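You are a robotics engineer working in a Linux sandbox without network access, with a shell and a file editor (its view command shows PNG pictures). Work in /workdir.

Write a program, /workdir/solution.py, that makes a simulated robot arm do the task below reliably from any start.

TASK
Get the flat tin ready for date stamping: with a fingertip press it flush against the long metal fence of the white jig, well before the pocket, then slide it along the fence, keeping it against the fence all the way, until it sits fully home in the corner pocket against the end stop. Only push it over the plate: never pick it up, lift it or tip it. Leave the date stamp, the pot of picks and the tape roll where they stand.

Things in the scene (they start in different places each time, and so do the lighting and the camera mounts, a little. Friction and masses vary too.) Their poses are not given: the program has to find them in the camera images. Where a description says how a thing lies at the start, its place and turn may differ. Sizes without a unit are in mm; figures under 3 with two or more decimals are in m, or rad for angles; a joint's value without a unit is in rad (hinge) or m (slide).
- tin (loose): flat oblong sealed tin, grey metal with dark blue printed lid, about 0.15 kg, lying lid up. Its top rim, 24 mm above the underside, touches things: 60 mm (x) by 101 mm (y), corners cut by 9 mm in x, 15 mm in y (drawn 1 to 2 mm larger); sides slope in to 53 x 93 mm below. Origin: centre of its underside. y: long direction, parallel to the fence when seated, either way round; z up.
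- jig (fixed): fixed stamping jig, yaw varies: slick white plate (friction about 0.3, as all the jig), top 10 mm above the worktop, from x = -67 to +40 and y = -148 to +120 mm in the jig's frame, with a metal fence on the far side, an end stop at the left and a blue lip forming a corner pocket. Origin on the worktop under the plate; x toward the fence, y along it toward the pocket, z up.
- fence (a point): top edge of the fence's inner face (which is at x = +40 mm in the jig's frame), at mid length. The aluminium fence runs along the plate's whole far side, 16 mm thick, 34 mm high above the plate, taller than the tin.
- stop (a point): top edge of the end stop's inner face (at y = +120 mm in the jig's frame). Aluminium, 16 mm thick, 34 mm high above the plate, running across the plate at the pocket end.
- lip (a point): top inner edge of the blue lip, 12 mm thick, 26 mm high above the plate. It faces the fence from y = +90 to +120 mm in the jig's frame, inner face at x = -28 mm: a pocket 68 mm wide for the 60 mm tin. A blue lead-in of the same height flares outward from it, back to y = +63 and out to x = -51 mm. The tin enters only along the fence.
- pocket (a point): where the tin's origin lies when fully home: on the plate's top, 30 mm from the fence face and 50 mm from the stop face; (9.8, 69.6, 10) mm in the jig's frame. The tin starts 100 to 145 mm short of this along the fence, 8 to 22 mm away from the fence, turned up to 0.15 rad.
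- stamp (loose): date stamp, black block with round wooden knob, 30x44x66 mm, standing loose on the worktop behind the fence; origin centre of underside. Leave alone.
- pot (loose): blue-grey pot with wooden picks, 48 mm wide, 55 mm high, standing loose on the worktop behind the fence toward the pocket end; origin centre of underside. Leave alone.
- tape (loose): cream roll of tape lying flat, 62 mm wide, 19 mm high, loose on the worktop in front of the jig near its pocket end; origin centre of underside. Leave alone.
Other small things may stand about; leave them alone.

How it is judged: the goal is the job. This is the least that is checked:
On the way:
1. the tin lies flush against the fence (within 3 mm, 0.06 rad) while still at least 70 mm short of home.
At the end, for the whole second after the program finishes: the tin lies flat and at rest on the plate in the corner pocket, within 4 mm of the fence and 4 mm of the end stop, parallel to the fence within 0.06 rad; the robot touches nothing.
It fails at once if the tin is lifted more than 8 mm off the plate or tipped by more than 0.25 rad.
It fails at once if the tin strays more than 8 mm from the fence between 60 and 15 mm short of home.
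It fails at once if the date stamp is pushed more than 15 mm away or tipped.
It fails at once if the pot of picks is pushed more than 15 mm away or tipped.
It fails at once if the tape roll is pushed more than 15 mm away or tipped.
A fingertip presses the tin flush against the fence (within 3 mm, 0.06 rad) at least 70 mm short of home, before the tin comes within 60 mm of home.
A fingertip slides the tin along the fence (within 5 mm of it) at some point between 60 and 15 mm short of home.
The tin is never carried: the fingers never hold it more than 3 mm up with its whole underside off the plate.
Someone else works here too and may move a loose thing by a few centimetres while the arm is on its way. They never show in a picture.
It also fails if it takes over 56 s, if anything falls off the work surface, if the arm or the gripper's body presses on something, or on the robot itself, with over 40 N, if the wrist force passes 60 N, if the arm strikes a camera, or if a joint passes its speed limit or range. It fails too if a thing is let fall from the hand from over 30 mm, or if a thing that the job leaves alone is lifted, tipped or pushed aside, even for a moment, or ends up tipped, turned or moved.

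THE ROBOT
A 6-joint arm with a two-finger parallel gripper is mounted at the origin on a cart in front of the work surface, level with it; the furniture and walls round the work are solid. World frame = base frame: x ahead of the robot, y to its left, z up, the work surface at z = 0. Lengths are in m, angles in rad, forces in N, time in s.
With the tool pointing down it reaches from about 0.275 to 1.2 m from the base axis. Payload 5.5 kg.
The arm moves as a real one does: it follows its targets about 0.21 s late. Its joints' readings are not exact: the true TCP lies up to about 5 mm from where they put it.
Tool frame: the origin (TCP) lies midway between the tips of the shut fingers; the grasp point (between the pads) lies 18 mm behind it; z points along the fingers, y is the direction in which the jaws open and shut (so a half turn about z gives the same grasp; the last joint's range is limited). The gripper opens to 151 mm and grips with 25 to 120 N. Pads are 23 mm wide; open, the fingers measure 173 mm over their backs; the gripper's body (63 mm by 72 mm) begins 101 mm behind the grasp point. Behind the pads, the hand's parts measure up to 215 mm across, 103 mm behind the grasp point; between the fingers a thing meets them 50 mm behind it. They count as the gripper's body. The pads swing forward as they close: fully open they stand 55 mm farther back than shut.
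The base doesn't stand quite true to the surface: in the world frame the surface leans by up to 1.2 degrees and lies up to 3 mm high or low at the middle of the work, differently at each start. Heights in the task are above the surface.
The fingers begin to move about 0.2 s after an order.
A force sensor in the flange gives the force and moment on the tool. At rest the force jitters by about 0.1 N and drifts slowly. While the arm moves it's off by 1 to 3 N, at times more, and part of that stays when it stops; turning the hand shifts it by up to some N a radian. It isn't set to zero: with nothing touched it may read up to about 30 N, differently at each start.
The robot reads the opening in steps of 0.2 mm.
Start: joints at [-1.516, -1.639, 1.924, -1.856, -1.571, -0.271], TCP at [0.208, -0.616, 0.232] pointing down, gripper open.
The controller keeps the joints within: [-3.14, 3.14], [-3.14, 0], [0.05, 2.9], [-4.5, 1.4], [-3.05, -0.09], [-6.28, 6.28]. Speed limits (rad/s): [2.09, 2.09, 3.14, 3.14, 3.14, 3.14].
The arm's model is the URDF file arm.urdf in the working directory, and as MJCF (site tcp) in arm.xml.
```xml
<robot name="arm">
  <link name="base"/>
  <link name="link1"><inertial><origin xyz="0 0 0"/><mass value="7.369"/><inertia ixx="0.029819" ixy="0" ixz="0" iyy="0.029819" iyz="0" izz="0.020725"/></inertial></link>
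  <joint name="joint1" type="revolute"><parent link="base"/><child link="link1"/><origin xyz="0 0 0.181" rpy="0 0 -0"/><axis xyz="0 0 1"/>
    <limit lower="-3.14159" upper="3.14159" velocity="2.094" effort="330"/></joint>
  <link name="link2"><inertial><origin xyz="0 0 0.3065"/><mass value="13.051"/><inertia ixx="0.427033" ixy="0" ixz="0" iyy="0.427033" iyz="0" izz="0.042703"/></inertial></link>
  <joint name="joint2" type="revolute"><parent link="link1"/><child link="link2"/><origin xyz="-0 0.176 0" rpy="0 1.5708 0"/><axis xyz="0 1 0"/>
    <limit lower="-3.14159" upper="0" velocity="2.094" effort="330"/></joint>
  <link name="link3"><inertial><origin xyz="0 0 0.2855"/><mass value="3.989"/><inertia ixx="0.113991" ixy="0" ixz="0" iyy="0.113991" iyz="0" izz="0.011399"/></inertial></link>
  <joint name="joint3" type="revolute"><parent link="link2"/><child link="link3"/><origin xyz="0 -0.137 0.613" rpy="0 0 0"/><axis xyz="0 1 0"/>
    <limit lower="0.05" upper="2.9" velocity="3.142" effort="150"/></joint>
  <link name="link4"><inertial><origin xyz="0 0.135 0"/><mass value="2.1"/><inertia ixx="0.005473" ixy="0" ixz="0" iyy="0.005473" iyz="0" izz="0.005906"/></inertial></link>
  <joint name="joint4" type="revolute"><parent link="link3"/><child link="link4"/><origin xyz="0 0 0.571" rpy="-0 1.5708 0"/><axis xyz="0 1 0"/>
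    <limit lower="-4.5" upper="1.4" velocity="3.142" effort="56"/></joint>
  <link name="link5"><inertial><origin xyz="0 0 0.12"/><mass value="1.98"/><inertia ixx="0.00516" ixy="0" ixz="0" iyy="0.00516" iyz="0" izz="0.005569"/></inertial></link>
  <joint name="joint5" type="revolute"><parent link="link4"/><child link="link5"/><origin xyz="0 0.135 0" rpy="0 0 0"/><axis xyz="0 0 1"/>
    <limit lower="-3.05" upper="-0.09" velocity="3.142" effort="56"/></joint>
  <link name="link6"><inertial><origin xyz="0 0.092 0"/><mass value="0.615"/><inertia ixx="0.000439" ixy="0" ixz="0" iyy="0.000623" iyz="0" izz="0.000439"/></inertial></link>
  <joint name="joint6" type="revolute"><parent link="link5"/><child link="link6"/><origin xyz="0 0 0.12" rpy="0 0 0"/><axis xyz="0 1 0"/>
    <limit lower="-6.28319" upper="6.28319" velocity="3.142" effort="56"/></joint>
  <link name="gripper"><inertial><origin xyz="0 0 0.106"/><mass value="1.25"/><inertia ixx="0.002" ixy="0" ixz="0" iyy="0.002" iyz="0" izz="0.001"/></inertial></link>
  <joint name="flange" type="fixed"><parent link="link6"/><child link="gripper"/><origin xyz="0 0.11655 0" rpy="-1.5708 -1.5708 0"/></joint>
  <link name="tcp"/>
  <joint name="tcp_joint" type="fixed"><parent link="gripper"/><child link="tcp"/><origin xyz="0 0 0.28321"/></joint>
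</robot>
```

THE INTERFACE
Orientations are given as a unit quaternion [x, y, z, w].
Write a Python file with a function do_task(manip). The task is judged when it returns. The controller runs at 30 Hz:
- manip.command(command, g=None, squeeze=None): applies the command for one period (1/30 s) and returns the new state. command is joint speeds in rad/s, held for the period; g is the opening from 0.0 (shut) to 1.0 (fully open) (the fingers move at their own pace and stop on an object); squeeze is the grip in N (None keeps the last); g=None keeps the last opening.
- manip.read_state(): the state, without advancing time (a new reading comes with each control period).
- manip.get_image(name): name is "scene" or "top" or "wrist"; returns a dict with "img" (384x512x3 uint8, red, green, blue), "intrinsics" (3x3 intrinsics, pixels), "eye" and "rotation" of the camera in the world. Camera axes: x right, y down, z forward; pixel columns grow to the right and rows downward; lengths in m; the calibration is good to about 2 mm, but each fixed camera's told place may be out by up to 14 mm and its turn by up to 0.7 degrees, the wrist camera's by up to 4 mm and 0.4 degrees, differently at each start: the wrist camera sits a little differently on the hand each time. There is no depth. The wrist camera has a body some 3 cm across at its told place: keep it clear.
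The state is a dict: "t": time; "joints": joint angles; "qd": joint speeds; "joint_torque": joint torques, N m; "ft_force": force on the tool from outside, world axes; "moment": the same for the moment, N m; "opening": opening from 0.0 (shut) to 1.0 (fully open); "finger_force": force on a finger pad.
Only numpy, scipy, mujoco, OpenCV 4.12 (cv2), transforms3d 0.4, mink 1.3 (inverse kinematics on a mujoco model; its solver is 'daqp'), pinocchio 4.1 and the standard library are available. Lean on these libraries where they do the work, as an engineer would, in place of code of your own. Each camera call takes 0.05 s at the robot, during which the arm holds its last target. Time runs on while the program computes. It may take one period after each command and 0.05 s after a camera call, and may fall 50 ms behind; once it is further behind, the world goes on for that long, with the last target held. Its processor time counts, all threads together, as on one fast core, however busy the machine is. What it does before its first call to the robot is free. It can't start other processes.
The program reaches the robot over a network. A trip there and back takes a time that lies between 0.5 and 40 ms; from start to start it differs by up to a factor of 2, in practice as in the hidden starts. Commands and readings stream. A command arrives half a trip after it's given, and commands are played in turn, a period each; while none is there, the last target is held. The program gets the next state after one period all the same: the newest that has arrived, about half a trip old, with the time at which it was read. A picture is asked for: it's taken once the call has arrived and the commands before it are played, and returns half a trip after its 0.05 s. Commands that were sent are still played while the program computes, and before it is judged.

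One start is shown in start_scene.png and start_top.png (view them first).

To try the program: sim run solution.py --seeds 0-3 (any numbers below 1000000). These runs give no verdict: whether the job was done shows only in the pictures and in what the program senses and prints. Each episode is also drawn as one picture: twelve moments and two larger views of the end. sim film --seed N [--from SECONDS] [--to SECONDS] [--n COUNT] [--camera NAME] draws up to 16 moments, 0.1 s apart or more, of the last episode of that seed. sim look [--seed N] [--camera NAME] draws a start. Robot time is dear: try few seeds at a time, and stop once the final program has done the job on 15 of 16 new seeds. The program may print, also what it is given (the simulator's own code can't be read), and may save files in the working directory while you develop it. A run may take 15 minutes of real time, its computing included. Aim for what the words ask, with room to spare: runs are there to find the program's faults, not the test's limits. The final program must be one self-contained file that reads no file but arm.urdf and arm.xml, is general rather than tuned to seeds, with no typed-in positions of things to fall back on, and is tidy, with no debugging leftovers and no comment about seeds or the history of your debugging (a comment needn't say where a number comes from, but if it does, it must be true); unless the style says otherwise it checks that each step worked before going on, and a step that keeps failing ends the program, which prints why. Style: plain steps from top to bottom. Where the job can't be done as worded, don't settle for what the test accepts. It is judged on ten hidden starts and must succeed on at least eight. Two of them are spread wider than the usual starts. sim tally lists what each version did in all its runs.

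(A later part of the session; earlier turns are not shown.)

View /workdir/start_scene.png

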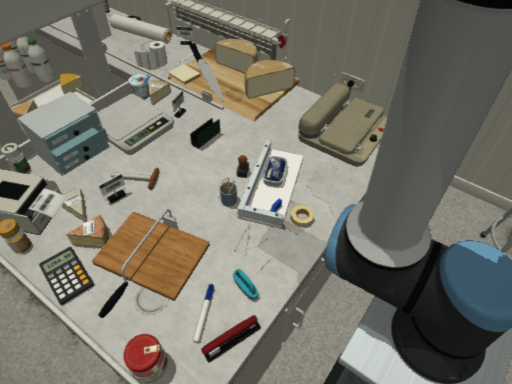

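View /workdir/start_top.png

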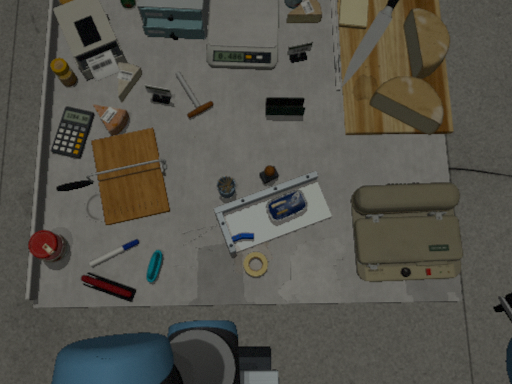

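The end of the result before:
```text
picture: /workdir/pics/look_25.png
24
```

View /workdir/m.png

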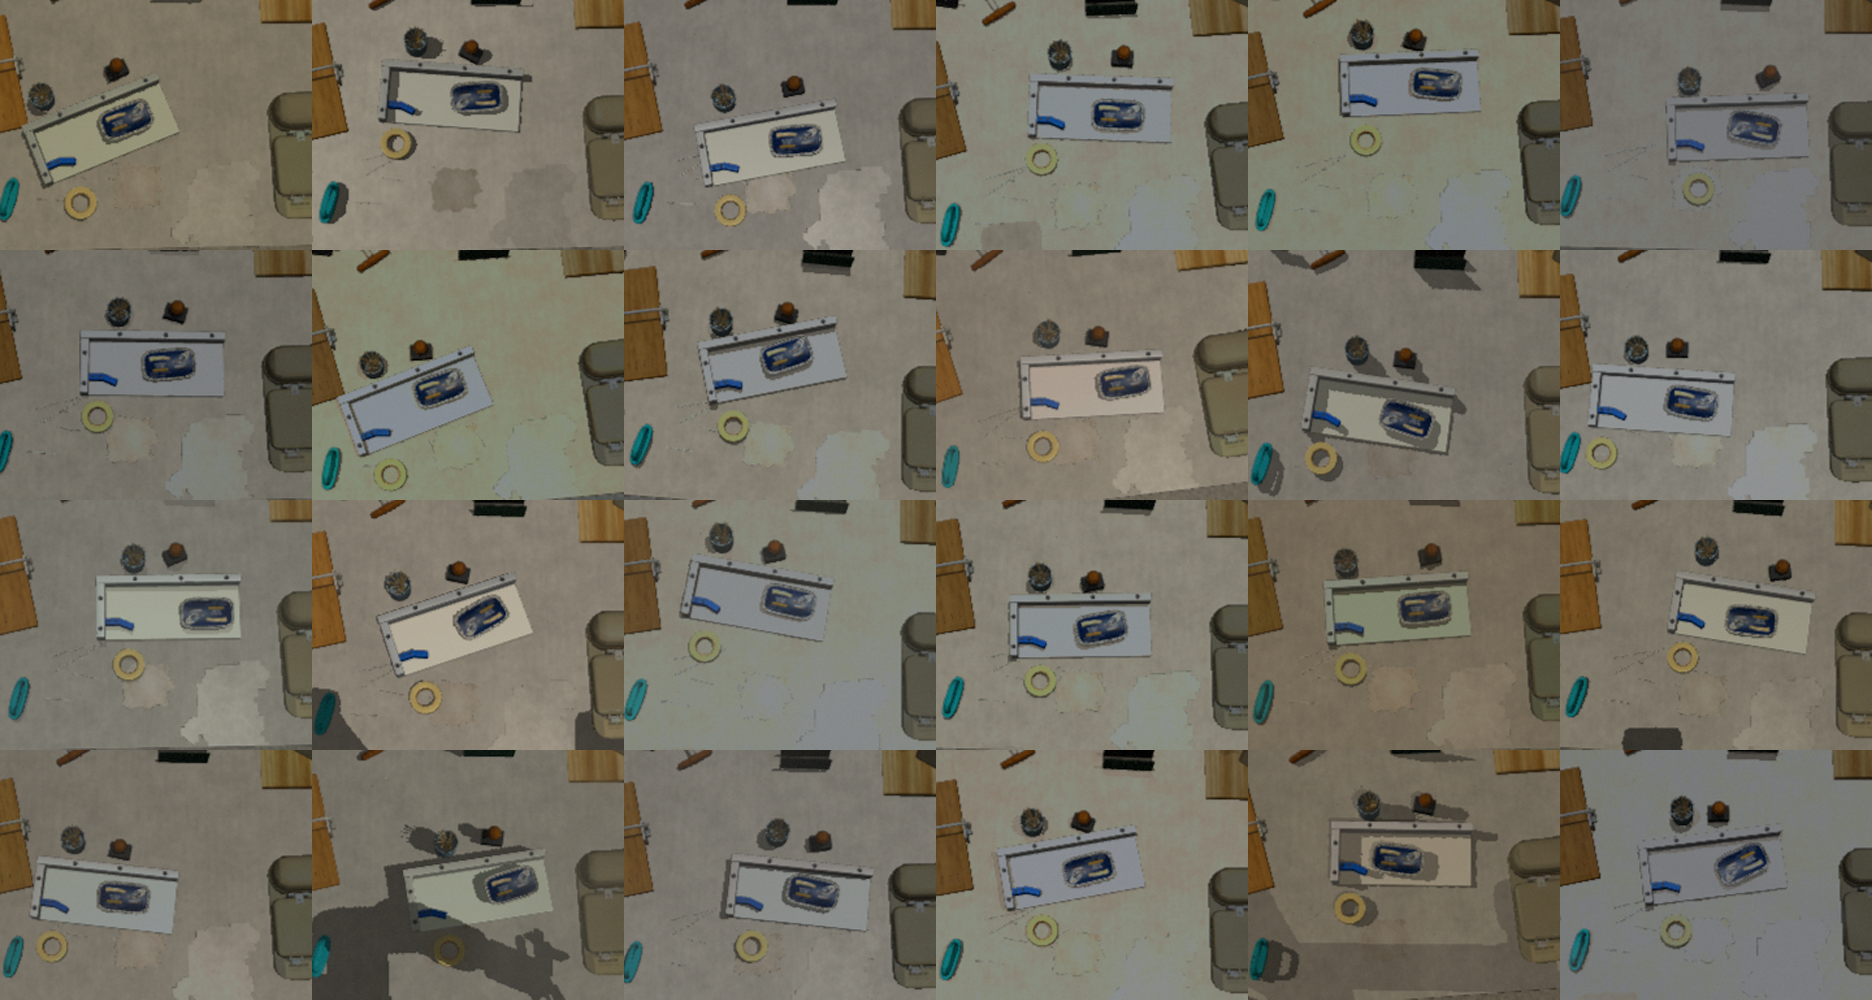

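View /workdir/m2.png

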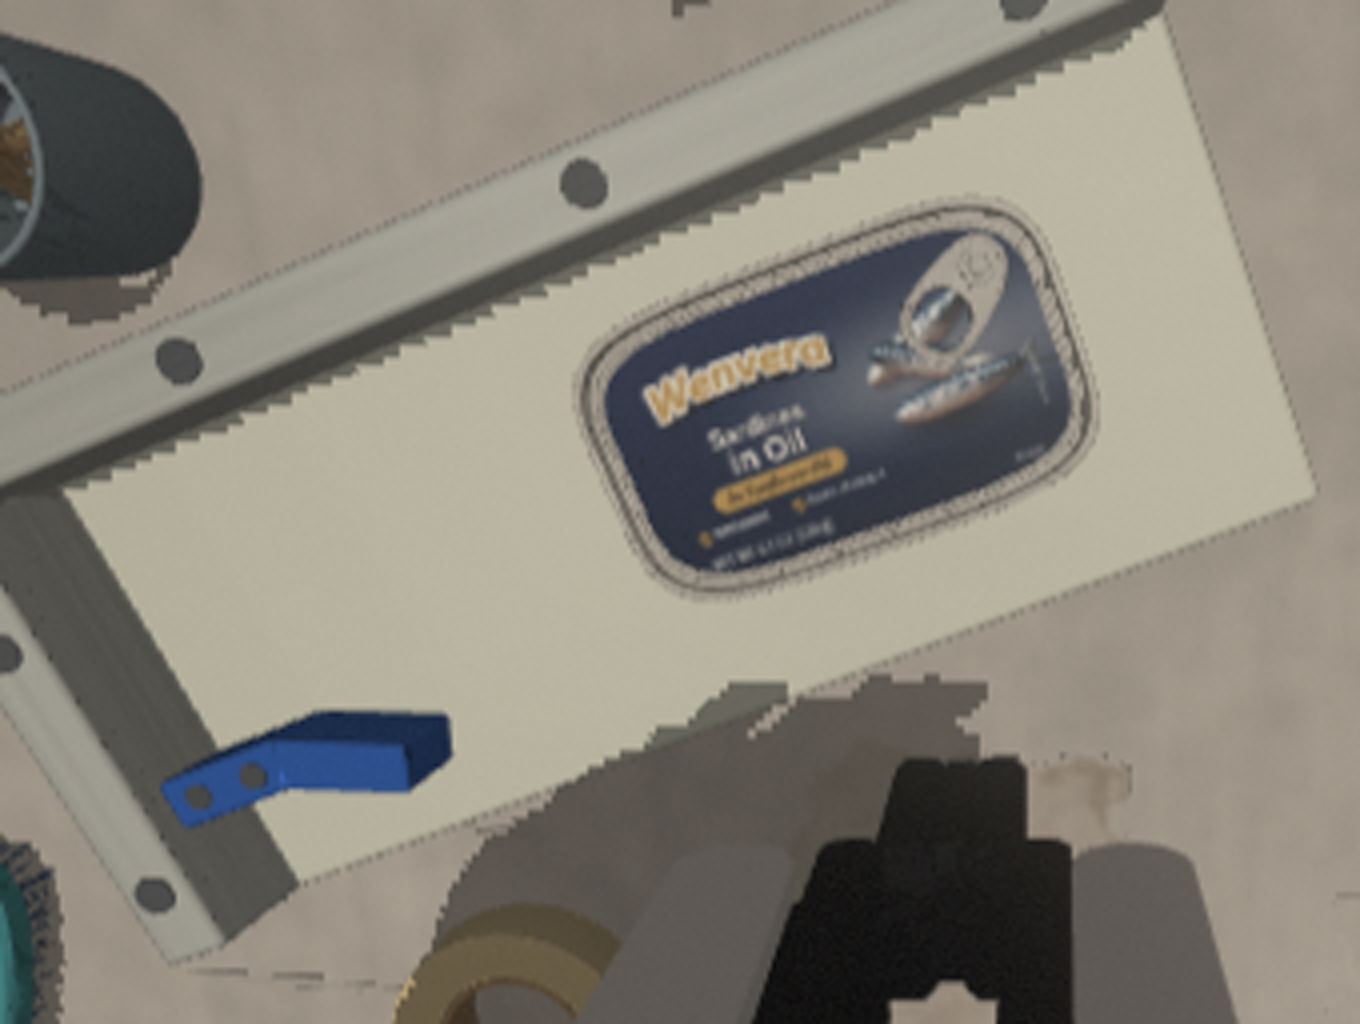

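```bash
cd /workdir; cat > meas.py <<'E'
import pickle,cv2,numpy as np,glob
from scipy.spatial.transform import Rotation as Rot
o,l=pickle.load(open(glob.glob('d/p_*.pk')[0],'rb'))
def back(c,uv,z):
    r=np.c_[uv,np.ones(len(uv))]@np.linalg.inv(c['intrinsics']).T@Rot.from_quat(c['rotation']).as_matrix().T
    return c['eye']+r*((z-c['eye'][2])/r[:,2])[:,None]
c=o[2]
uv=np.array([[385,28],[266.5,78],[154.5,126],[101.5,208],[140,278]])/1.5-1/6
P=back(c,uv,.044); print(P)
e=P[2]-P[0]; e/=np.linalg.norm(e); ex=np.array([e[1],-e[0],0]); R=np.c_[ex,e,[0,0,1]]
org=P[1]-48e-3*ex; org-= e*(128e-3-((P[3]-org)@e)); org[2]=0
print((P-org)@R*1e3)
ims=[]
for c in (o[2],o[5]):
  for z in (.044,.034):
    X,Y=np.meshgrid(np.arange(80,-90,-1/3),np.arange(160,-170,-1/3),indexing='ij')
    W=np.stack([X/1e3,Y/1e3,X*0+z],-1)@R.T+org
    u=(W-c['eye'])@Rot.from_quat(c['rotation']).as_matrix()@c['intrinsics'].T
    im=cv2.remap(c['img'][...,::-1],(u[...,0]/u[...,2]).astype('f4'),(u[...,1]/u[...,2]).astype('f4'),cv2.INTER_CUBIC)
    for x in (56,40,-67): im[(80-x)*3,::4]=(0,0,255)
    for y in (136,120,-148): im[::4,(160-y)*3]=(0,0,255)
    ims.append(im)
cv2.imwrite('m.png',np.vstack([np.hstack(ims[:2]),np.hstack(ims[2:])]))
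fs=sorted(glob.glob('pics/look_*.png'),key=lambda f:int(f[10:-4])); fs=[f for f in fs if f!='pics/look_7.png']
out=[]
for f in fs:
    L=np.log(cv2.imread(f)[...,::-1].astype('f4')+8); L-=np.median(L,axis=(0,1))
    b=L[...,2]-L[...,:2].max(-1); out.append(np.clip(b*400,0,255).astype('u1')[60:330,60:380])
cv2.imwrite('m2.png',np.vstack([np.hstack(out[i:i+6]) for i in range(0,24,6)]))
E
python meas.py
```

View /workdir/m.png

View /workdir/m2.png

```text
[[ 0.63598935 -0.11707751  0.044     ]
 [ 0.60366224 -0.03237478  0.044     ]
 [ 0.57078209  0.05248332  0.044     ]
 [ 0.5099425   0.10250057  0.044     ]
 [ 0.45273296  0.08174227  0.044     ]]
[[  47.76979575 -122.18873929   44.        ]
 [  48.          -31.52704913   44.        ]
 [  47.76979575   59.47816572   44.        ]
 [   8.93761396  128.           44.        ]
 [ -51.91051113  129.15972457   44.        ]]
```

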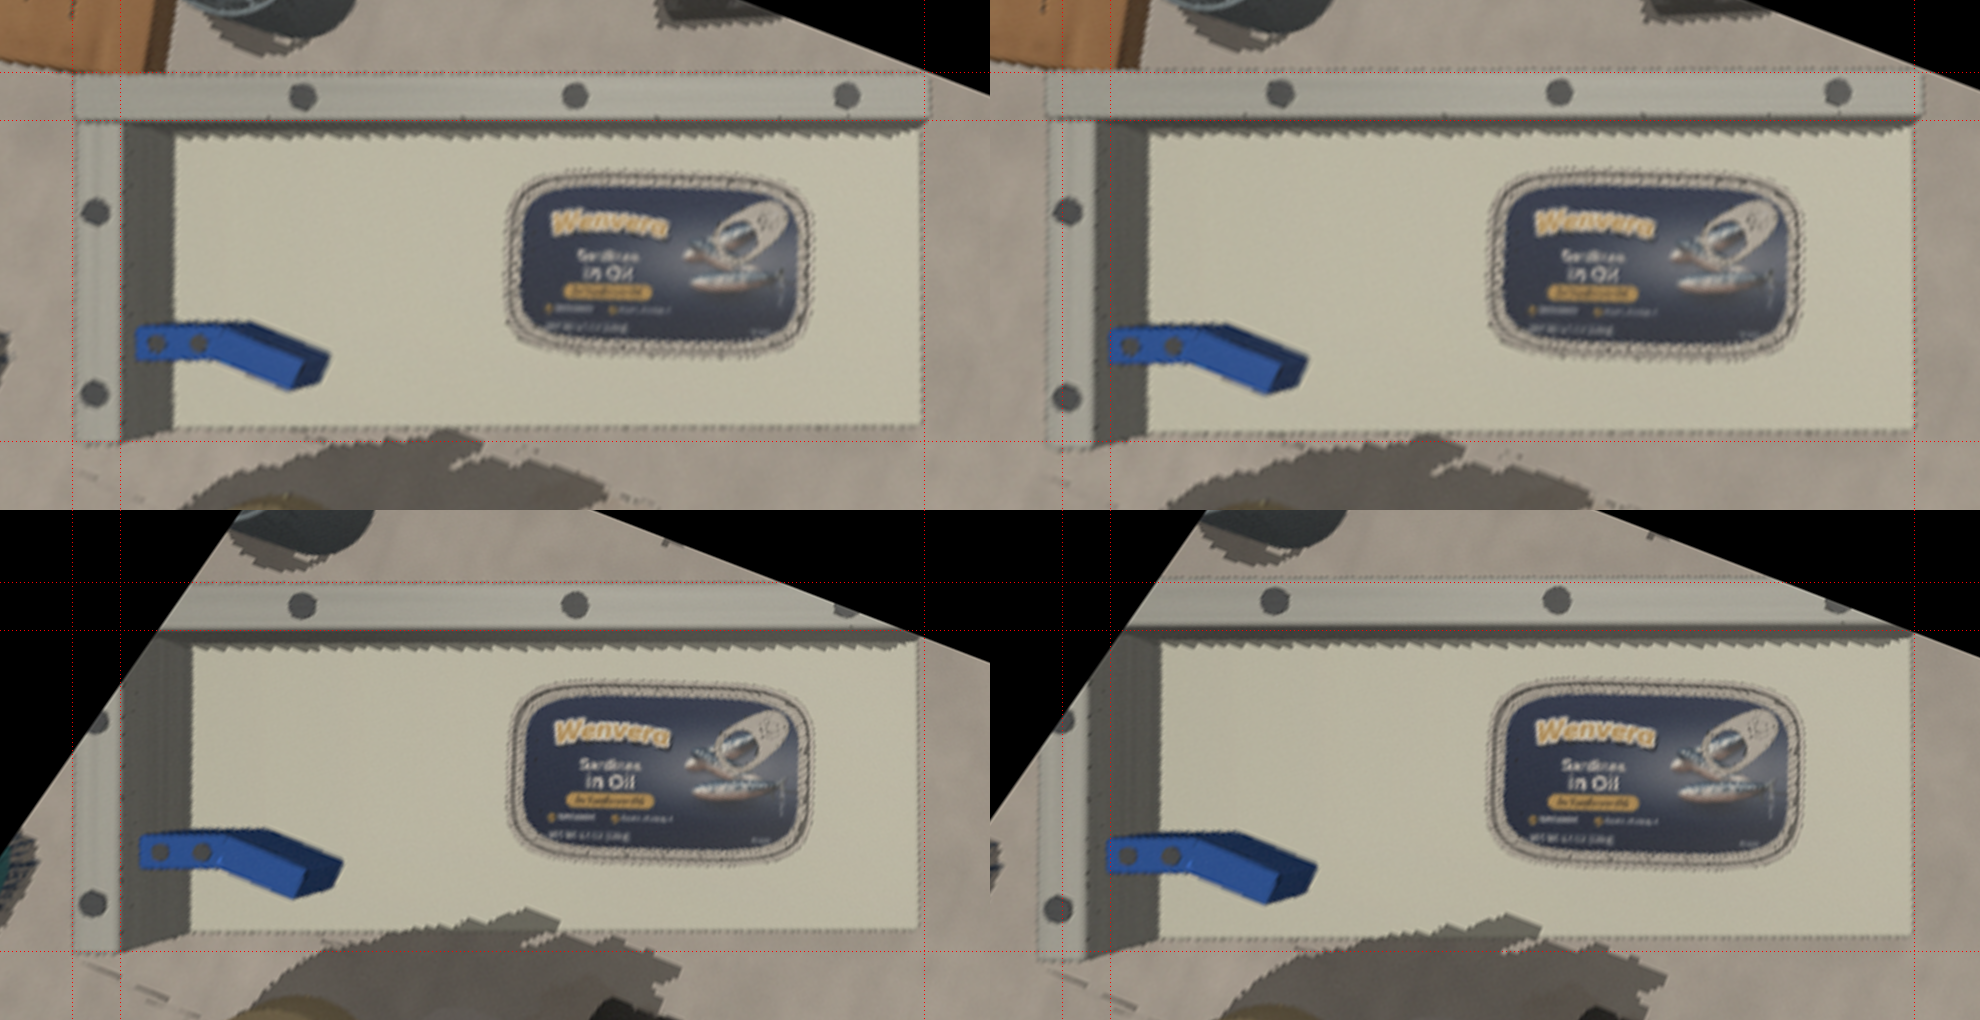

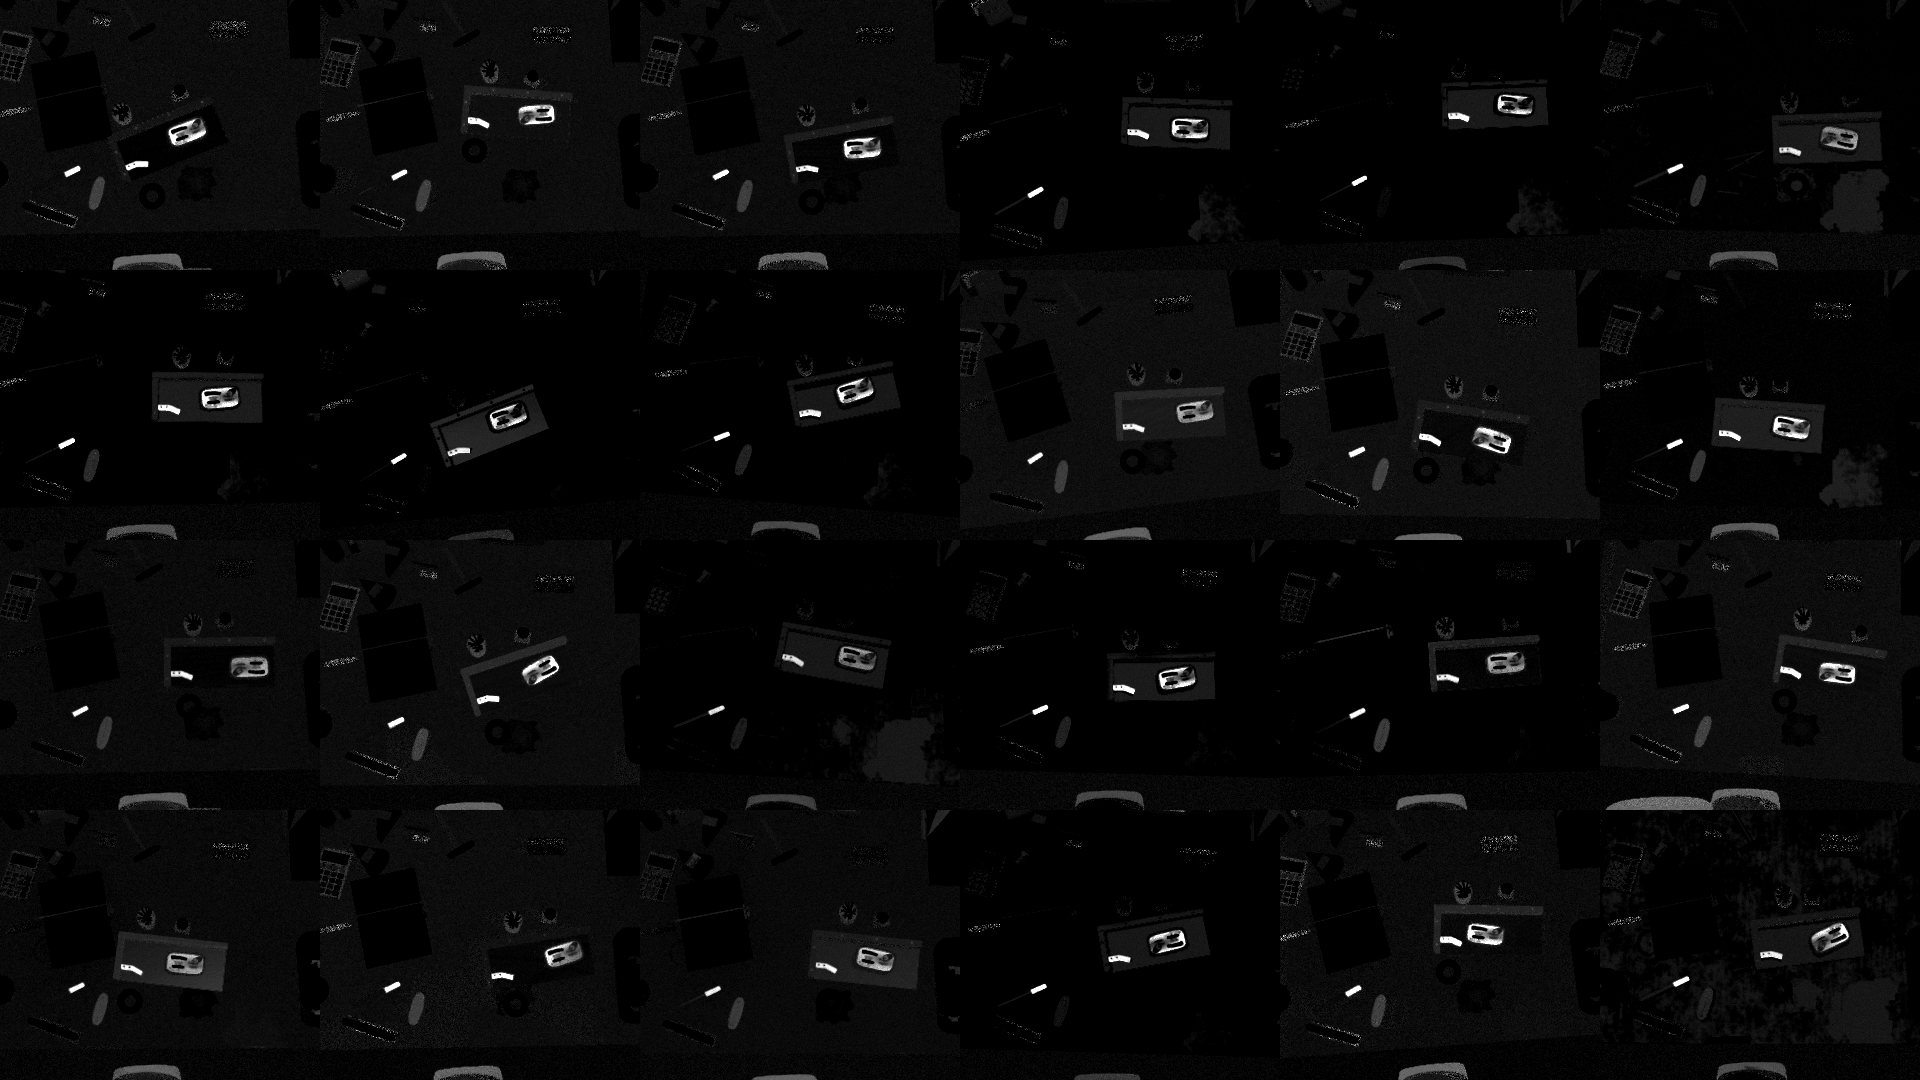

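```bash
cd /workdir; cat > solution.py <<'E'
"""Press a tin against the jig's fence with the shut fingertips and slide it into the pocket.

The top camera finds the jig roughly. The wrist camera then measures the jig (by its bolt
heads) and the tin (by its blue lid) before and after every push. Pushes end on force.
Lengths are in m and, unless called "world", in the jig's frame.
"""
from collections import namedtuple

import cv2
import mink
import mujoco
import numpy as np
from scipy.ndimage import map_coordinates
from scipy.optimize import least_squares
from scipy.spatial.transform import Rotation

# The jig.
PLATE_Z = 0.010
FENCE_X = 0.040
STOP_Y = 0.120
LIP_CENTRE = np.array([-0.039, 0.089, 0.036])
BOLTS = np.array([[0.048, -0.120, 0.044], [0.048, -0.030, 0.044], [0.048, 0.060, 0.044],
                  [0.010, 0.128, 0.044], [-0.050, 0.128, 0.044]])
BOLT_RADIUS = 0.0045

# The tin.
TIN_HALF = np.array([0.030, 0.0505])
TIN_CUT = np.array([0.009, 0.015])
LID_HALF = np.array([0.0255, 0.0455])   # the blue print
LID_Z = 0.033
HOME_Y = STOP_Y - TIN_HALF[1]

# The pushes.
TIP_HALF = 0.0115               # from the TCP to the pushing side of the pads
PUSH_Z = PLATE_Z + 0.012        # fingertip height: halfway between the plate and the tin's rim
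CLEAR_Z = 0.060                 # fingertip height that clears the tin and the fence
LOOK_Z = 0.160
STAND_OFF = 0.012               # gap left between fingertip and tin on the way down
CREEP_ZONE = 0.007              # uncertainty of where a push will meet the fence or the stop
PUSH_SPEED = 0.025
CREEP_SPEED = 0.005
SEATED_FORCE = 4.0
BLOCKED_FORCE = 7.0
SLIDE_OFFSET = 0.008            # pushing off centre turns the tin's nose into the fence
SLIDE_LEAN = 0.025              # slope of the slide toward the fence

# The checks.
FLUSH_GAP = 0.002
FLUSH_TURN = 0.04
MIN_RUN_UP = 0.080              # how far short of home the tin must be for the press
MOVED = 0.005
TRIES = 4
DT = 1 / 30

ALONG, ACROSS = np.array([0.0, 1.0]), np.array([1.0, 0.0])


class Failure(Exception):
    """A step could not be done."""


class Frame(namedtuple("Frame", "origin rotation")):
    """The jig's frame in the world."""

    def to_world(self, points):
        return self.origin + np.asarray(points) @ self.rotation.T

    def from_world(self, points):
        return (np.asarray(points) - self.origin) @ self.rotation

    def shifted(self, step):
        """The frame moved by a translation and a rotation vector, both in its own axes."""
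        return Frame(self.to_world(step[:3]), self.rotation @ Rotation.from_rotvec(step[3:]).as_matrix())


class Tin(namedtuple("Tin", "centre turn")):
    """The tin's place on the plate."""

    def reach(self, direction):
        """How far the rim stands out from the centre in a direction."""
        local = np.abs(direction @ turn_matrix(self.turn))
        return np.max((TIN_HALF - np.diag(TIN_CUT)) @ local)

    @property
    def gap(self):
        return FENCE_X - self.centre[0] - self.reach(ACROSS)

    @property
    def short(self):
        return HOME_Y - self.centre[1]

    @property
    def flush(self):
        return FENCE_X - self.centre[0] - TIN_HALF[0] < FLUSH_GAP and abs(self.turn) < FLUSH_TURN

    def __str__(self):
        return (f"{1e3 * self.gap:.1f} mm from the fence, {1e3 * self.short:.1f} mm short of home, "
                f"turned {self.turn:.3f} rad")


def turn_matrix(angle):
    return np.array([[np.cos(angle), -np.sin(angle)], [np.sin(angle), np.cos(angle)]])


def at_height(xy, z):
    xy = np.asarray(xy)
    return np.concatenate([xy, np.full(xy.shape[:-1] + (1,), z)], axis=-1)


def grid(xs, ys):
    return np.stack(np.meshgrid(xs, ys, indexing="ij"), axis=-1)


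# ---------------------------------------------------------------- seeing

class Picture:
    """A camera image as log brightness and blueness, both of which shadows only shift."""

    def __init__(self, manip, name):
        shot = manip.get_image(name)
        self.eye = np.asarray(shot["eye"])
        self.projection = shot["intrinsics"] @ Rotation.from_quat(shot["rotation"]).as_matrix().T
        colour = np.log(cv2.GaussianBlur(shot["img"].astype(np.float32), (0, 0), 0.6) + 8)
        self.bright = colour[..., :2].mean(axis=2)
        colour -= np.median(colour[::4, ::4], axis=(0, 1))
        self.blue = colour[..., 2] - colour[..., :2].max(axis=2)

    def pixels(self, world):
        rays = (world - self.eye) @ self.projection.T
        return rays[..., :2] / rays[..., 2:]

    def sample(self, channel, world):
        """The channel's values at world points; NaN outside the image."""
        uv = self.pixels(world)
        return map_coordinates(channel, [uv[..., 1], uv[..., 0]], order=1, cval=np.nan)

    def on_level(self, pixel, z):
        ray = np.linalg.solve(self.projection, [*pixel, 1.0])
        return self.eye + ray * (z - self.eye[2]) / ray[2]


def bolt_likeness(picture, centres, band, count=12):
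    """0 to 1: how evenly a dark disc of bolt size stands out round each world point."""
    angles = np.arange(count) * 2 * np.pi / count
    ring = at_height(np.c_[np.cos(angles), np.sin(angles)], 0.0)
    inside = picture.sample(picture.bright, centres[..., None, :] + (BOLT_RADIUS - band) * ring)
    outside = picture.sample(picture.bright, centres[..., None, :] + (BOLT_RADIUS + band) * ring)
    return np.nan_to_num(np.tanh((outside - inside) / 0.4)).mean(axis=-1)


def match_bolts(picture, jig, anchor, turns, reach, step):
    """Turn the jig about an anchor point and shift it until its bolts fall on dark discs."""
    span = np.arange(-0.26, 0.26, step)
    shifts = grid(*[np.arange(-reach, reach + step / 2, step)] * 2).reshape(-1, 1, 2)
    spots = (BOLTS - anchor)[:, :2]
    spots = np.array([spots @ turn_matrix(turn).T for turn in turns])[:, None] + shifts
    cells = np.rint((spots - span[0]) / step).astype(int)
    wanted, index = np.unique(cells[..., 0] * len(span) + cells[..., 1], return_inverse=True)
    places = anchor[:2] + span[np.stack(np.divmod(wanted, len(span)), axis=-1)]
    likeness = bolt_likeness(picture, jig.to_world(at_height(places, BOLTS[0, 2])), 0.0025)
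    scores = likeness[index].reshape(cells.shape[:-1]).sum(axis=-1)
    i, j = np.unravel_index(scores.argmax(), scores.shape)
    origin = anchor[:2] + shifts[j, 0] - turn_matrix(turns[i]) @ anchor[:2]
    return scores[i, j], jig.shifted(np.r_[origin, 0, 0, 0, turns[i]])


def find_jig(picture):
    """Find the jig from above: try each small blue patch as its lip, with the tin's lid in line."""
    _, _, stats, centres = cv2.connectedComponentsWithStats((picture.blue > 0.45).astype(np.uint8))
    lane = at_height(grid(np.arange(-0.04, 0.03, 0.005), np.arange(-0.13, 0.04, 0.005)), LID_Z)
    found = []
    for area, pixel in zip(stats[:, cv2.CC_STAT_AREA], centres):
        if not 50 < area < 400:
            continue
        guess = Frame(picture.on_level(pixel, LIP_CENTRE[2]) - LIP_CENTRE, np.eye(3))
        turns = [turn for turn in np.radians(np.arange(-180, 180, 1.0))
                 if np.mean(picture.sample(picture.blue, guess.to_world(
                     LIP_CENTRE + (lane[::2, ::2] - LIP_CENTRE) @ Rotation.from_euler("z", turn).as_matrix().T))
                     > 0.25) > 0.1]
        if turns:
            found.append(match_bolts(picture, guess, LIP_CENTRE, turns, 0.009, 0.0015))
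    score, jig = max(found, key=lambda match: match[0], default=(0.0, None))
    if score < 1.5:
        raise Failure("the top camera does not show the jig")
    return jig


def measure_jig(picture, jig, reach, least):
    """Refine the jig's frame from the bolts in a wrist picture; None if too few are seen."""
    _, jig = match_bolts(picture, jig, np.zeros(3), np.linspace(-1.5, 1.5, 13) * reach, reach, 0.001)
    bolts, seen = [], []
    for bolt in BOLTS:
        centre = bolt
        for step in (0.0006, 0.0001):
            places = centre + at_height(grid(*[np.arange(-7, 8) * step] * 2).reshape(-1, 2), 0.0)
            likeness = bolt_likeness(picture, jig.to_world(places), 0.001, 24)
            centre = places[likeness.argmax()]
        if likeness.max() > 0.5:
            bolts.append(bolt)
            seen.append(picture.pixels(jig.to_world(centre)))
    if len(bolts) < least:
        return None

    def misfit(step):
        error = picture.pixels(jig.shifted(step).to_world(bolts)) - seen
        return np.r_[error.ravel() / 0.25, step / [0.02, 0.02, 0.005, 0.008, 0.008, 0.05]]

    fit = least_squares(misfit, np.zeros(6), x_scale=0.01)
    return jig.shifted(fit.x) if np.abs(fit.fun[:-6]).max() < 5 else None


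def lid_outline():
    """Points round the blue print (a superellipse) and their outward normals."""
    angles = np.linspace(0, 2 * np.pi, 96, endpoint=False)
    unit = np.c_[np.cos(angles), np.sin(angles)]
    unit /= np.linalg.norm(unit, ord=5.5, axis=1, keepdims=True)
    normals = np.sign(unit) * np.abs(unit) ** 4.5 / LID_HALF
    return unit * LID_HALF, normals / np.linalg.norm(normals, axis=1, keepdims=True)


def measure_tin(picture, jig):
    """Find the tin's lid on the plate in a wrist picture; None if it is not seen well."""
    outline, normals = lid_outline()

    # Match the lid's shape against the blueness of the plate, seen square on.
    cell = 0.002
    xs, ys = np.arange(-0.13, 0.09, cell), np.arange(-0.22, 0.16, cell)
    blue = picture.sample(picture.blue, jig.to_world(at_height(grid(xs, ys), LID_Z)))
    blue = np.nan_to_num(np.clip(blue, 0.1, 0.3) - 0.15).astype(np.float32)
    best = -np.inf
    for turn in np.arange(-0.6, 0.61, 0.06):
        shape = np.zeros((61, 61), np.float32)
        corners = outline @ turn_matrix(turn).T / cell + 30
        cv2.fillConvexPoly(shape, np.rint(corners[:, ::-1]).astype(np.int32), 1.0)
        _, score, _, (column, row) = cv2.minMaxLoc(cv2.filter2D(blue, -1, shape / shape.sum()))
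        if score > best:
            best, pose = score, np.array([xs[row], ys[column], turn, 0.0])
    if best < 0.04:
        return None

    # Fit the outline to the step from dark print to bright rim. pose[3] lets it swell a little.
    def placed(pose):
        return pose[:2] + (outline + pose[3] * normals) @ turn_matrix(pose[2]).T

    for reach in (0.005, 0.003, 0.002):
        offsets = np.arange(-reach, reach, 0.0002)
        outward = normals @ turn_matrix(pose[2]).T
        probes = placed(pose)[:, None] + offsets[:, None] * outward[:, None]
        inner, outer = (jig.to_world(at_height(probes + side * outward[:, None], LID_Z))
                        for side in (-0.0008, 0.0008))
        rise = np.nan_to_num(picture.sample(picture.bright, outer) - picture.sample(picture.bright, inner))
        rise *= picture.sample(picture.blue, inner) > 0.12
        edges = probes[np.arange(len(probes)), rise.argmax(axis=1)]
        good = rise.max(axis=1) > 0.15
        if good.mean() < 0.5:
            return None
        fit = least_squares(lambda pose: np.sum((placed(pose) - edges) * outward, axis=1)[good], pose,
                            loss="cauchy", f_scale=0.0005, x_scale=[1, 1, 30, 1], gtol=1e-12)
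        pose = fit.x
    if np.sum(np.abs(fit.fun) < 0.001) < 0.5 * len(outline) or abs(pose[3]) > 0.002:
        return None
    return Tin(pose[:2], pose[2])


# ---------------------------------------------------------------- moving

class Arm:
    """Straight moves of the shut fingertips, pointing down, with the force watched."""

    def __init__(self, manip):
        self.manip = manip
        model = mujoco.MjModel.from_xml_path("arm.xml")
        self.target, self.actual = mink.Configuration(model), mink.Configuration(model)
        self.task = mink.FrameTask("tcp", "site", position_cost=1.0, orientation_cost=1.0)
        self.limits = [mink.ConfigurationLimit(model),
                       mink.VelocityLimit(model, {f"joint{i}": 1.6 for i in range(1, 7)})]
        self.state = manip.read_state()
        self.target.update(self.state["joints"])
        pose = self.target.get_transform_frame_to_world("tcp", "site")
        self.position = pose.translation()
        tool_x = pose.rotation().as_matrix()[:, 0]
        self.heading = np.arctan2(tool_x[1], tool_x[0])

    def step(self, position, heading):
        """Aim the TCP at a world position, with the tool's x axis at a heading, for one period."""
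        self.position, self.heading = position, heading
        self.task.set_target(mink.SE3.from_rotation_and_translation(
            mink.SO3.from_rpy_radians(np.pi, 0.0, heading), position))
        speeds = mink.solve_ik(self.target, [self.task], DT, "daqp", damping=1e-8, limits=self.limits)
        self.target.integrate_inplace(speeds, DT)
        self.state = self.manip.command(speeds, g=0.0)

    def tip(self):
        self.actual.update(self.state["joints"])
        return self.actual.get_transform_frame_to_world("tcp", "site").translation()

    def settle(self, seconds=0.5):
        """Stand still; returns the force read at the end."""
        forces = []
        for _ in range(round(seconds / DT)):
            self.step(self.position, self.heading)
            forces.append(self.state["ft_force"])
        return np.mean(forces[-4:], axis=0)

    def move(self, goal, heading=None, speed=0.2):
        """A smooth move through free space."""
        start, start_heading = self.position, self.heading
        turn = 0.0 if heading is None else heading - start_heading
        count = int(np.ceil(max(0.5, np.linalg.norm(goal - start) / speed, abs(turn) / 0.95) / DT))
        for share in (1 - np.cos(np.linspace(0, np.pi, count + 1)[1:])) / 2:
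            self.step(start + share * (goal - start), start_heading + share * turn)

    def feel(self, goal, speed, zero, limit):
        """Move toward a goal until the force against the move passes a limit; True if it did."""
        start = self.position
        length = np.linalg.norm(goal - start)
        direction = (goal - start) / length
        travelled = 0.0
        while travelled < length:
            ramp = CREEP_SPEED + 4.0 * min(travelled, length - travelled)
            travelled = min(length, travelled + min(speed, ramp) * DT)
            self.step(start + travelled * direction, self.heading)
            if (zero - self.state["ft_force"]) @ direction > limit:
                self.step(self.tip(), self.heading)     # the target runs ahead of the arm: call it back
                return True
        return False


class Bench:
    """The arm and the wrist camera at work in the jig's frame."""

    def __init__(self, manip, arm, jig):
        self.manip, self.arm, self.jig = manip, arm, jig

    def world(self, xy, z):
        return self.jig.to_world(at_height(xy, z))

    def place(self):
        return self.jig.from_world(self.arm.position)[:2]

    def heading(self, direction):
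        """The hand's heading that points the pads' side, and the camera, in a direction."""
        return (np.arctan2(self.jig.rotation[1, 0], self.jig.rotation[0, 0])
                + np.arctan2(direction[1], direction[0]))

    def look(self, reach=None, least=2):
        """Measure the tin from where the hand is, and first the jig if a search reach is given."""
        for _ in range(TRIES):
            picture = Picture(self.manip, "wrist")
            jig = measure_jig(picture, self.jig, reach, least) if reach else self.jig
            if jig is not None:
                self.jig = jig
                tin = measure_tin(picture, jig)
                if tin is not None:
                    return tin
            self.arm.settle(0.1)
        return None

    def survey(self, reach=0.010):
        """Measure jig and tin from above, trying other viewpoints if need be."""
        for viewpoint in ([-0.060, 0.0], [-0.075, 0.03], [-0.085, -0.03]):
            self.arm.move(self.world(viewpoint, LOOK_Z), self.heading(ACROSS))
            self.arm.settle()
            tin = self.look(reach, least=4)
            if tin is not None:
                print(f"{self.arm.state['t']:4.1f} s: the tin is {tin}")
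                return tin
        raise Failure("the wrist camera does not show the jig with the tin on it")

    def get_behind(self, tin, direction, aside):
        """Lower the fingertip beside the tin for a push; False if the tin is no longer there."""
        spot = tin.centre + aside - (tin.reach(-direction) + TIP_HALF + STAND_OFF) * direction
        if abs(self.heading(direction) - self.arm.heading) > 0.5:
            # Turning the hand turns the camera's mounting error with it, so measure afresh.
            self.arm.move(self.world(spot + 0.01 * direction, LOOK_Z), self.heading(direction))
            self.arm.settle()
            self.look(0.010)
        self.arm.move(self.world(spot, CLEAR_Z), self.heading(direction))
        zero = self.arm.settle()
        if self.has_moved(tin) or self.arm.feel(self.world(spot, PUSH_Z), 0.04, zero, SEATED_FORCE):
            return False
        self.arm.settle(0.4)
        return not self.has_moved(tin)

    def has_moved(self, tin):
        now = self.look()
        print("   now", now)
        return now is None or np.linalg.norm(now.centre - tin.centre) > MOVED

    def push_until_seated(self, end):
        """Push to where the fingertip should be stopped, creeping the last part; True if it was."""
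        direction = (end - self.place()) / np.linalg.norm(end - self.place())
        zero = self.arm.settle(0.15)
        if self.arm.feel(self.world(end - CREEP_ZONE * direction, PUSH_Z), PUSH_SPEED, zero, BLOCKED_FORCE):
            return False
        hit = self.arm.feel(self.world(end + CREEP_ZONE * direction, PUSH_Z), CREEP_SPEED, zero, SEATED_FORCE)
        print("   hit", hit, 1e3*(self.place()-end))
        return hit

    def withdraw(self, direction):
        """Back off from the tin, then rise clear of the jig."""
        self.arm.settle(0.2)
        spot = self.place() - 0.006 * direction
        self.arm.move(self.world(spot, self.jig.from_world(self.arm.position)[2]))
        self.arm.settle(0.15)
        self.arm.move(self.world(spot, CLEAR_Z + 0.02))


# ---------------------------------------------------------------- the job

def draw_back(bench, tin):
    """Push the tin away from the pocket, to make room for the press."""
    if bench.get_behind(tin, -ALONG, np.zeros(2)):
        end_y = HOME_Y - MIN_RUN_UP - 0.015 + TIN_HALF[1] + TIP_HALF
        bench.arm.feel(bench.world([bench.place()[0], end_y], PUSH_Z), PUSH_SPEED,
                       bench.arm.settle(0.15), BLOCKED_FORCE)
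    bench.withdraw(-ALONG)


def press(bench, tin):
    """Press the middle of the tin's long side toward the fence; True if the fence was felt."""
    felt = bench.get_behind(tin, ACROSS, np.zeros(2)) and bench.push_until_seated(
        np.array([FENCE_X - 2 * TIN_HALF[0] - TIP_HALF, tin.centre[1]]))
    bench.withdraw(ACROSS)
    return felt


def slide(bench, tin):
    """Push the tin's rear end along the fence, leaning toward it, until the stop is felt."""
    if bench.get_behind(tin, ALONG, -SLIDE_OFFSET * ACROSS):
        x, y = bench.place()
        end_y = HOME_Y - TIN_HALF[1] - TIP_HALF
        bench.push_until_seated(np.array([x + SLIDE_LEAN * (end_y - y), end_y]))
    bench.withdraw(ALONG)


def seat_tin(manip):
    # 1. Find the jig and bring the hand over it, staying at its starting height on the way.
    arm = Arm(manip)
    bench = Bench(manip, arm, find_jig(Picture(manip, "top")))
    arm.move(np.r_[bench.world([-0.060, 0.0], 0.0)[:2], arm.position[2]], bench.heading(ACROSS), speed=0.25)
    tin = bench.survey(reach=0.035)

    # 2. Press the tin flush against the fence, well before the pocket.
    for _ in range(TRIES):
        pressed = False
        if tin.short < MIN_RUN_UP:
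            draw_back(bench, tin)
        else:
            pressed = press(bench, tin)
        tin = bench.survey()
        if pressed and tin.flush:
            break
    else:
        raise Failure(f"the tin would not come flush with the fence: it is {tin}")

    # 3. Slide it home along the fence.
    for _ in range(TRIES):
        slide(bench, tin)
        tin = bench.survey()
        if tin.flush and tin.short < FLUSH_GAP:
            break
    else:
        raise Failure(f"the tin would not go home: it is {tin}")


def do_task(manip):
    try:
        seat_tin(manip)
        print("Done: the tin is home in the pocket.")
    except Failure as failure:
        print(f"Stopped: {failure}.")
E
cat > dev.py <<'E'
import sys,os,pickle,numpy as np
sys.path.insert(0,'/workdir')
import solution as S
class Rec:
    def __init__(s,m): s.m=m; s.shots=[]; s.states=[]; s.t=0
    def read_state(s): return s.m.read_state()
    def command(s,c,**k):
        st=s.m.command(c,**k); s.states.append((np.array(c),st)); s.t=st['t']; return st
    def get_image(s,n):
        c=s.m.get_image(n); c['name']=n; c['t']=s.t; s.shots.append(c); return c
def do_task(manip):
    r=Rec(manip)
    o=S.measure_tin
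    def mt(p,j):
        t=o(p,j); r.shots[-1]['jig']=tuple(j); r.shots[-1]['tin']=t and tuple(t); return t
    S.measure_tin=mt
    try: S.do_task(r)
    finally:
        n=os.urandom(3).hex(); print('rec',n); pickle.dump((r.shots,r.states),open(f'/workdir/d/r_{n}.pk','wb'))
E
cat > off.py <<'E'
import pickle,glob,time,cv2,numpy as np, solution as S
class M:
    def __init__(s,c): s.c=c
    def get_image(s,n): return s.c
def pic(c): return S.Picture(M(c),'')
def desc(j): return np.round(np.r_[j.origin*1e3,S.Rotation.from_matrix(j.rotation).as_euler('xyz',degrees=True)],2)
if __name__=='__main__':
  o,l=pickle.load(open(glob.glob('d/p_*.pk')[0],'rb'))
  t=time.time(); j=S.find_jig(pic(o[0])); print(desc(j),time.time()-t)
  for k,r in ((2,.035),(5,.01),(7,.01)):
    t=time.time(); p=pic(o[k]); j2=S.measure_jig(p,j,r,2); j=j2 or j; print(j2 and desc(j),time.time()-t); print(S.measure_tin(p,j),time.time()-t)
  fs=sorted(glob.glob('pics/look_*.png'),key=lambda f:int(f[10:-4])); fs=[f for f in fs if f!='pics/look_7.png']
  out=[]; om=S.match_bolts
  def mb(*a):
    r=om(*a); print(round(r[0],2),end=' '); return r
  S.match_bolts=mb
  for f in fs:
    im=cv2.imread(f); p=pic(dict(o[0],img=im[...,::-1])); j=S.find_jig(p); print(desc(j))
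    im=cv2.resize(im,None,fx=2,fy=2)
    for u in p.pixels(j.to_world(S.BOLTS)): cv2.circle(im,tuple(np.rint(u*2+.5).astype(int)),7,(0,0,255))
    out.append(im[240:520,320:740])
  cv2.imwrite('m.png',np.vstack([np.hstack(out[i:i+4]) for i in range(0,24,4)]))
E
python off.py
```

View /workdir/m.png

```text
[537.26  -7.11   0.     0.     0.    21.  ] 0.13427352905273438
[ 5.4765e+02 -2.2180e+01  3.3100e+00  2.8000e-01  3.7000e-01  2.1160e+01] 0.17234063148498535
None 0.22681021690368652
[ 5.4779e+02 -2.2340e+01  2.9900e+00  3.7000e-01  7.1000e-01  2.1220e+01] 0.04531550407409668
None 0.09249472618103027
[ 5.4607e+02 -2.7350e+01  3.3100e+00  3.7000e-01  7.1000e-01  2.1190e+01] 0.040209293365478516
None 0.08600449562072754
3.48 [537.26  -7.11   0.     0.     0.    21.  ]
0.89 2.52 [604.65 -83.33   0.     0.     0.    -5.  ]
3.12 [508.37 -94.04   0.     0.     0.     9.  ]
3.54 0.36 [ 578.77 -133.61    0.      0.      0.     -3.  ]
1.67 [ 636.14 -132.21    0.      0.      0.      5.  ]
Traceback (most recent call last):
  File "/workdir/off.py", line 18, in <module>
    im=cv2.imread(f); p=pic(dict(o[0],img=im[...,::-1])); j=S.find_jig(p); print(desc(j))
                                                            ~~~~~~~~~~^^^
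  File "/workdir/solution.py", line 184, in find_jig
    raise Failure("the top camera does not show the jig")
solution.Failure: the top camera does not show the jig
```

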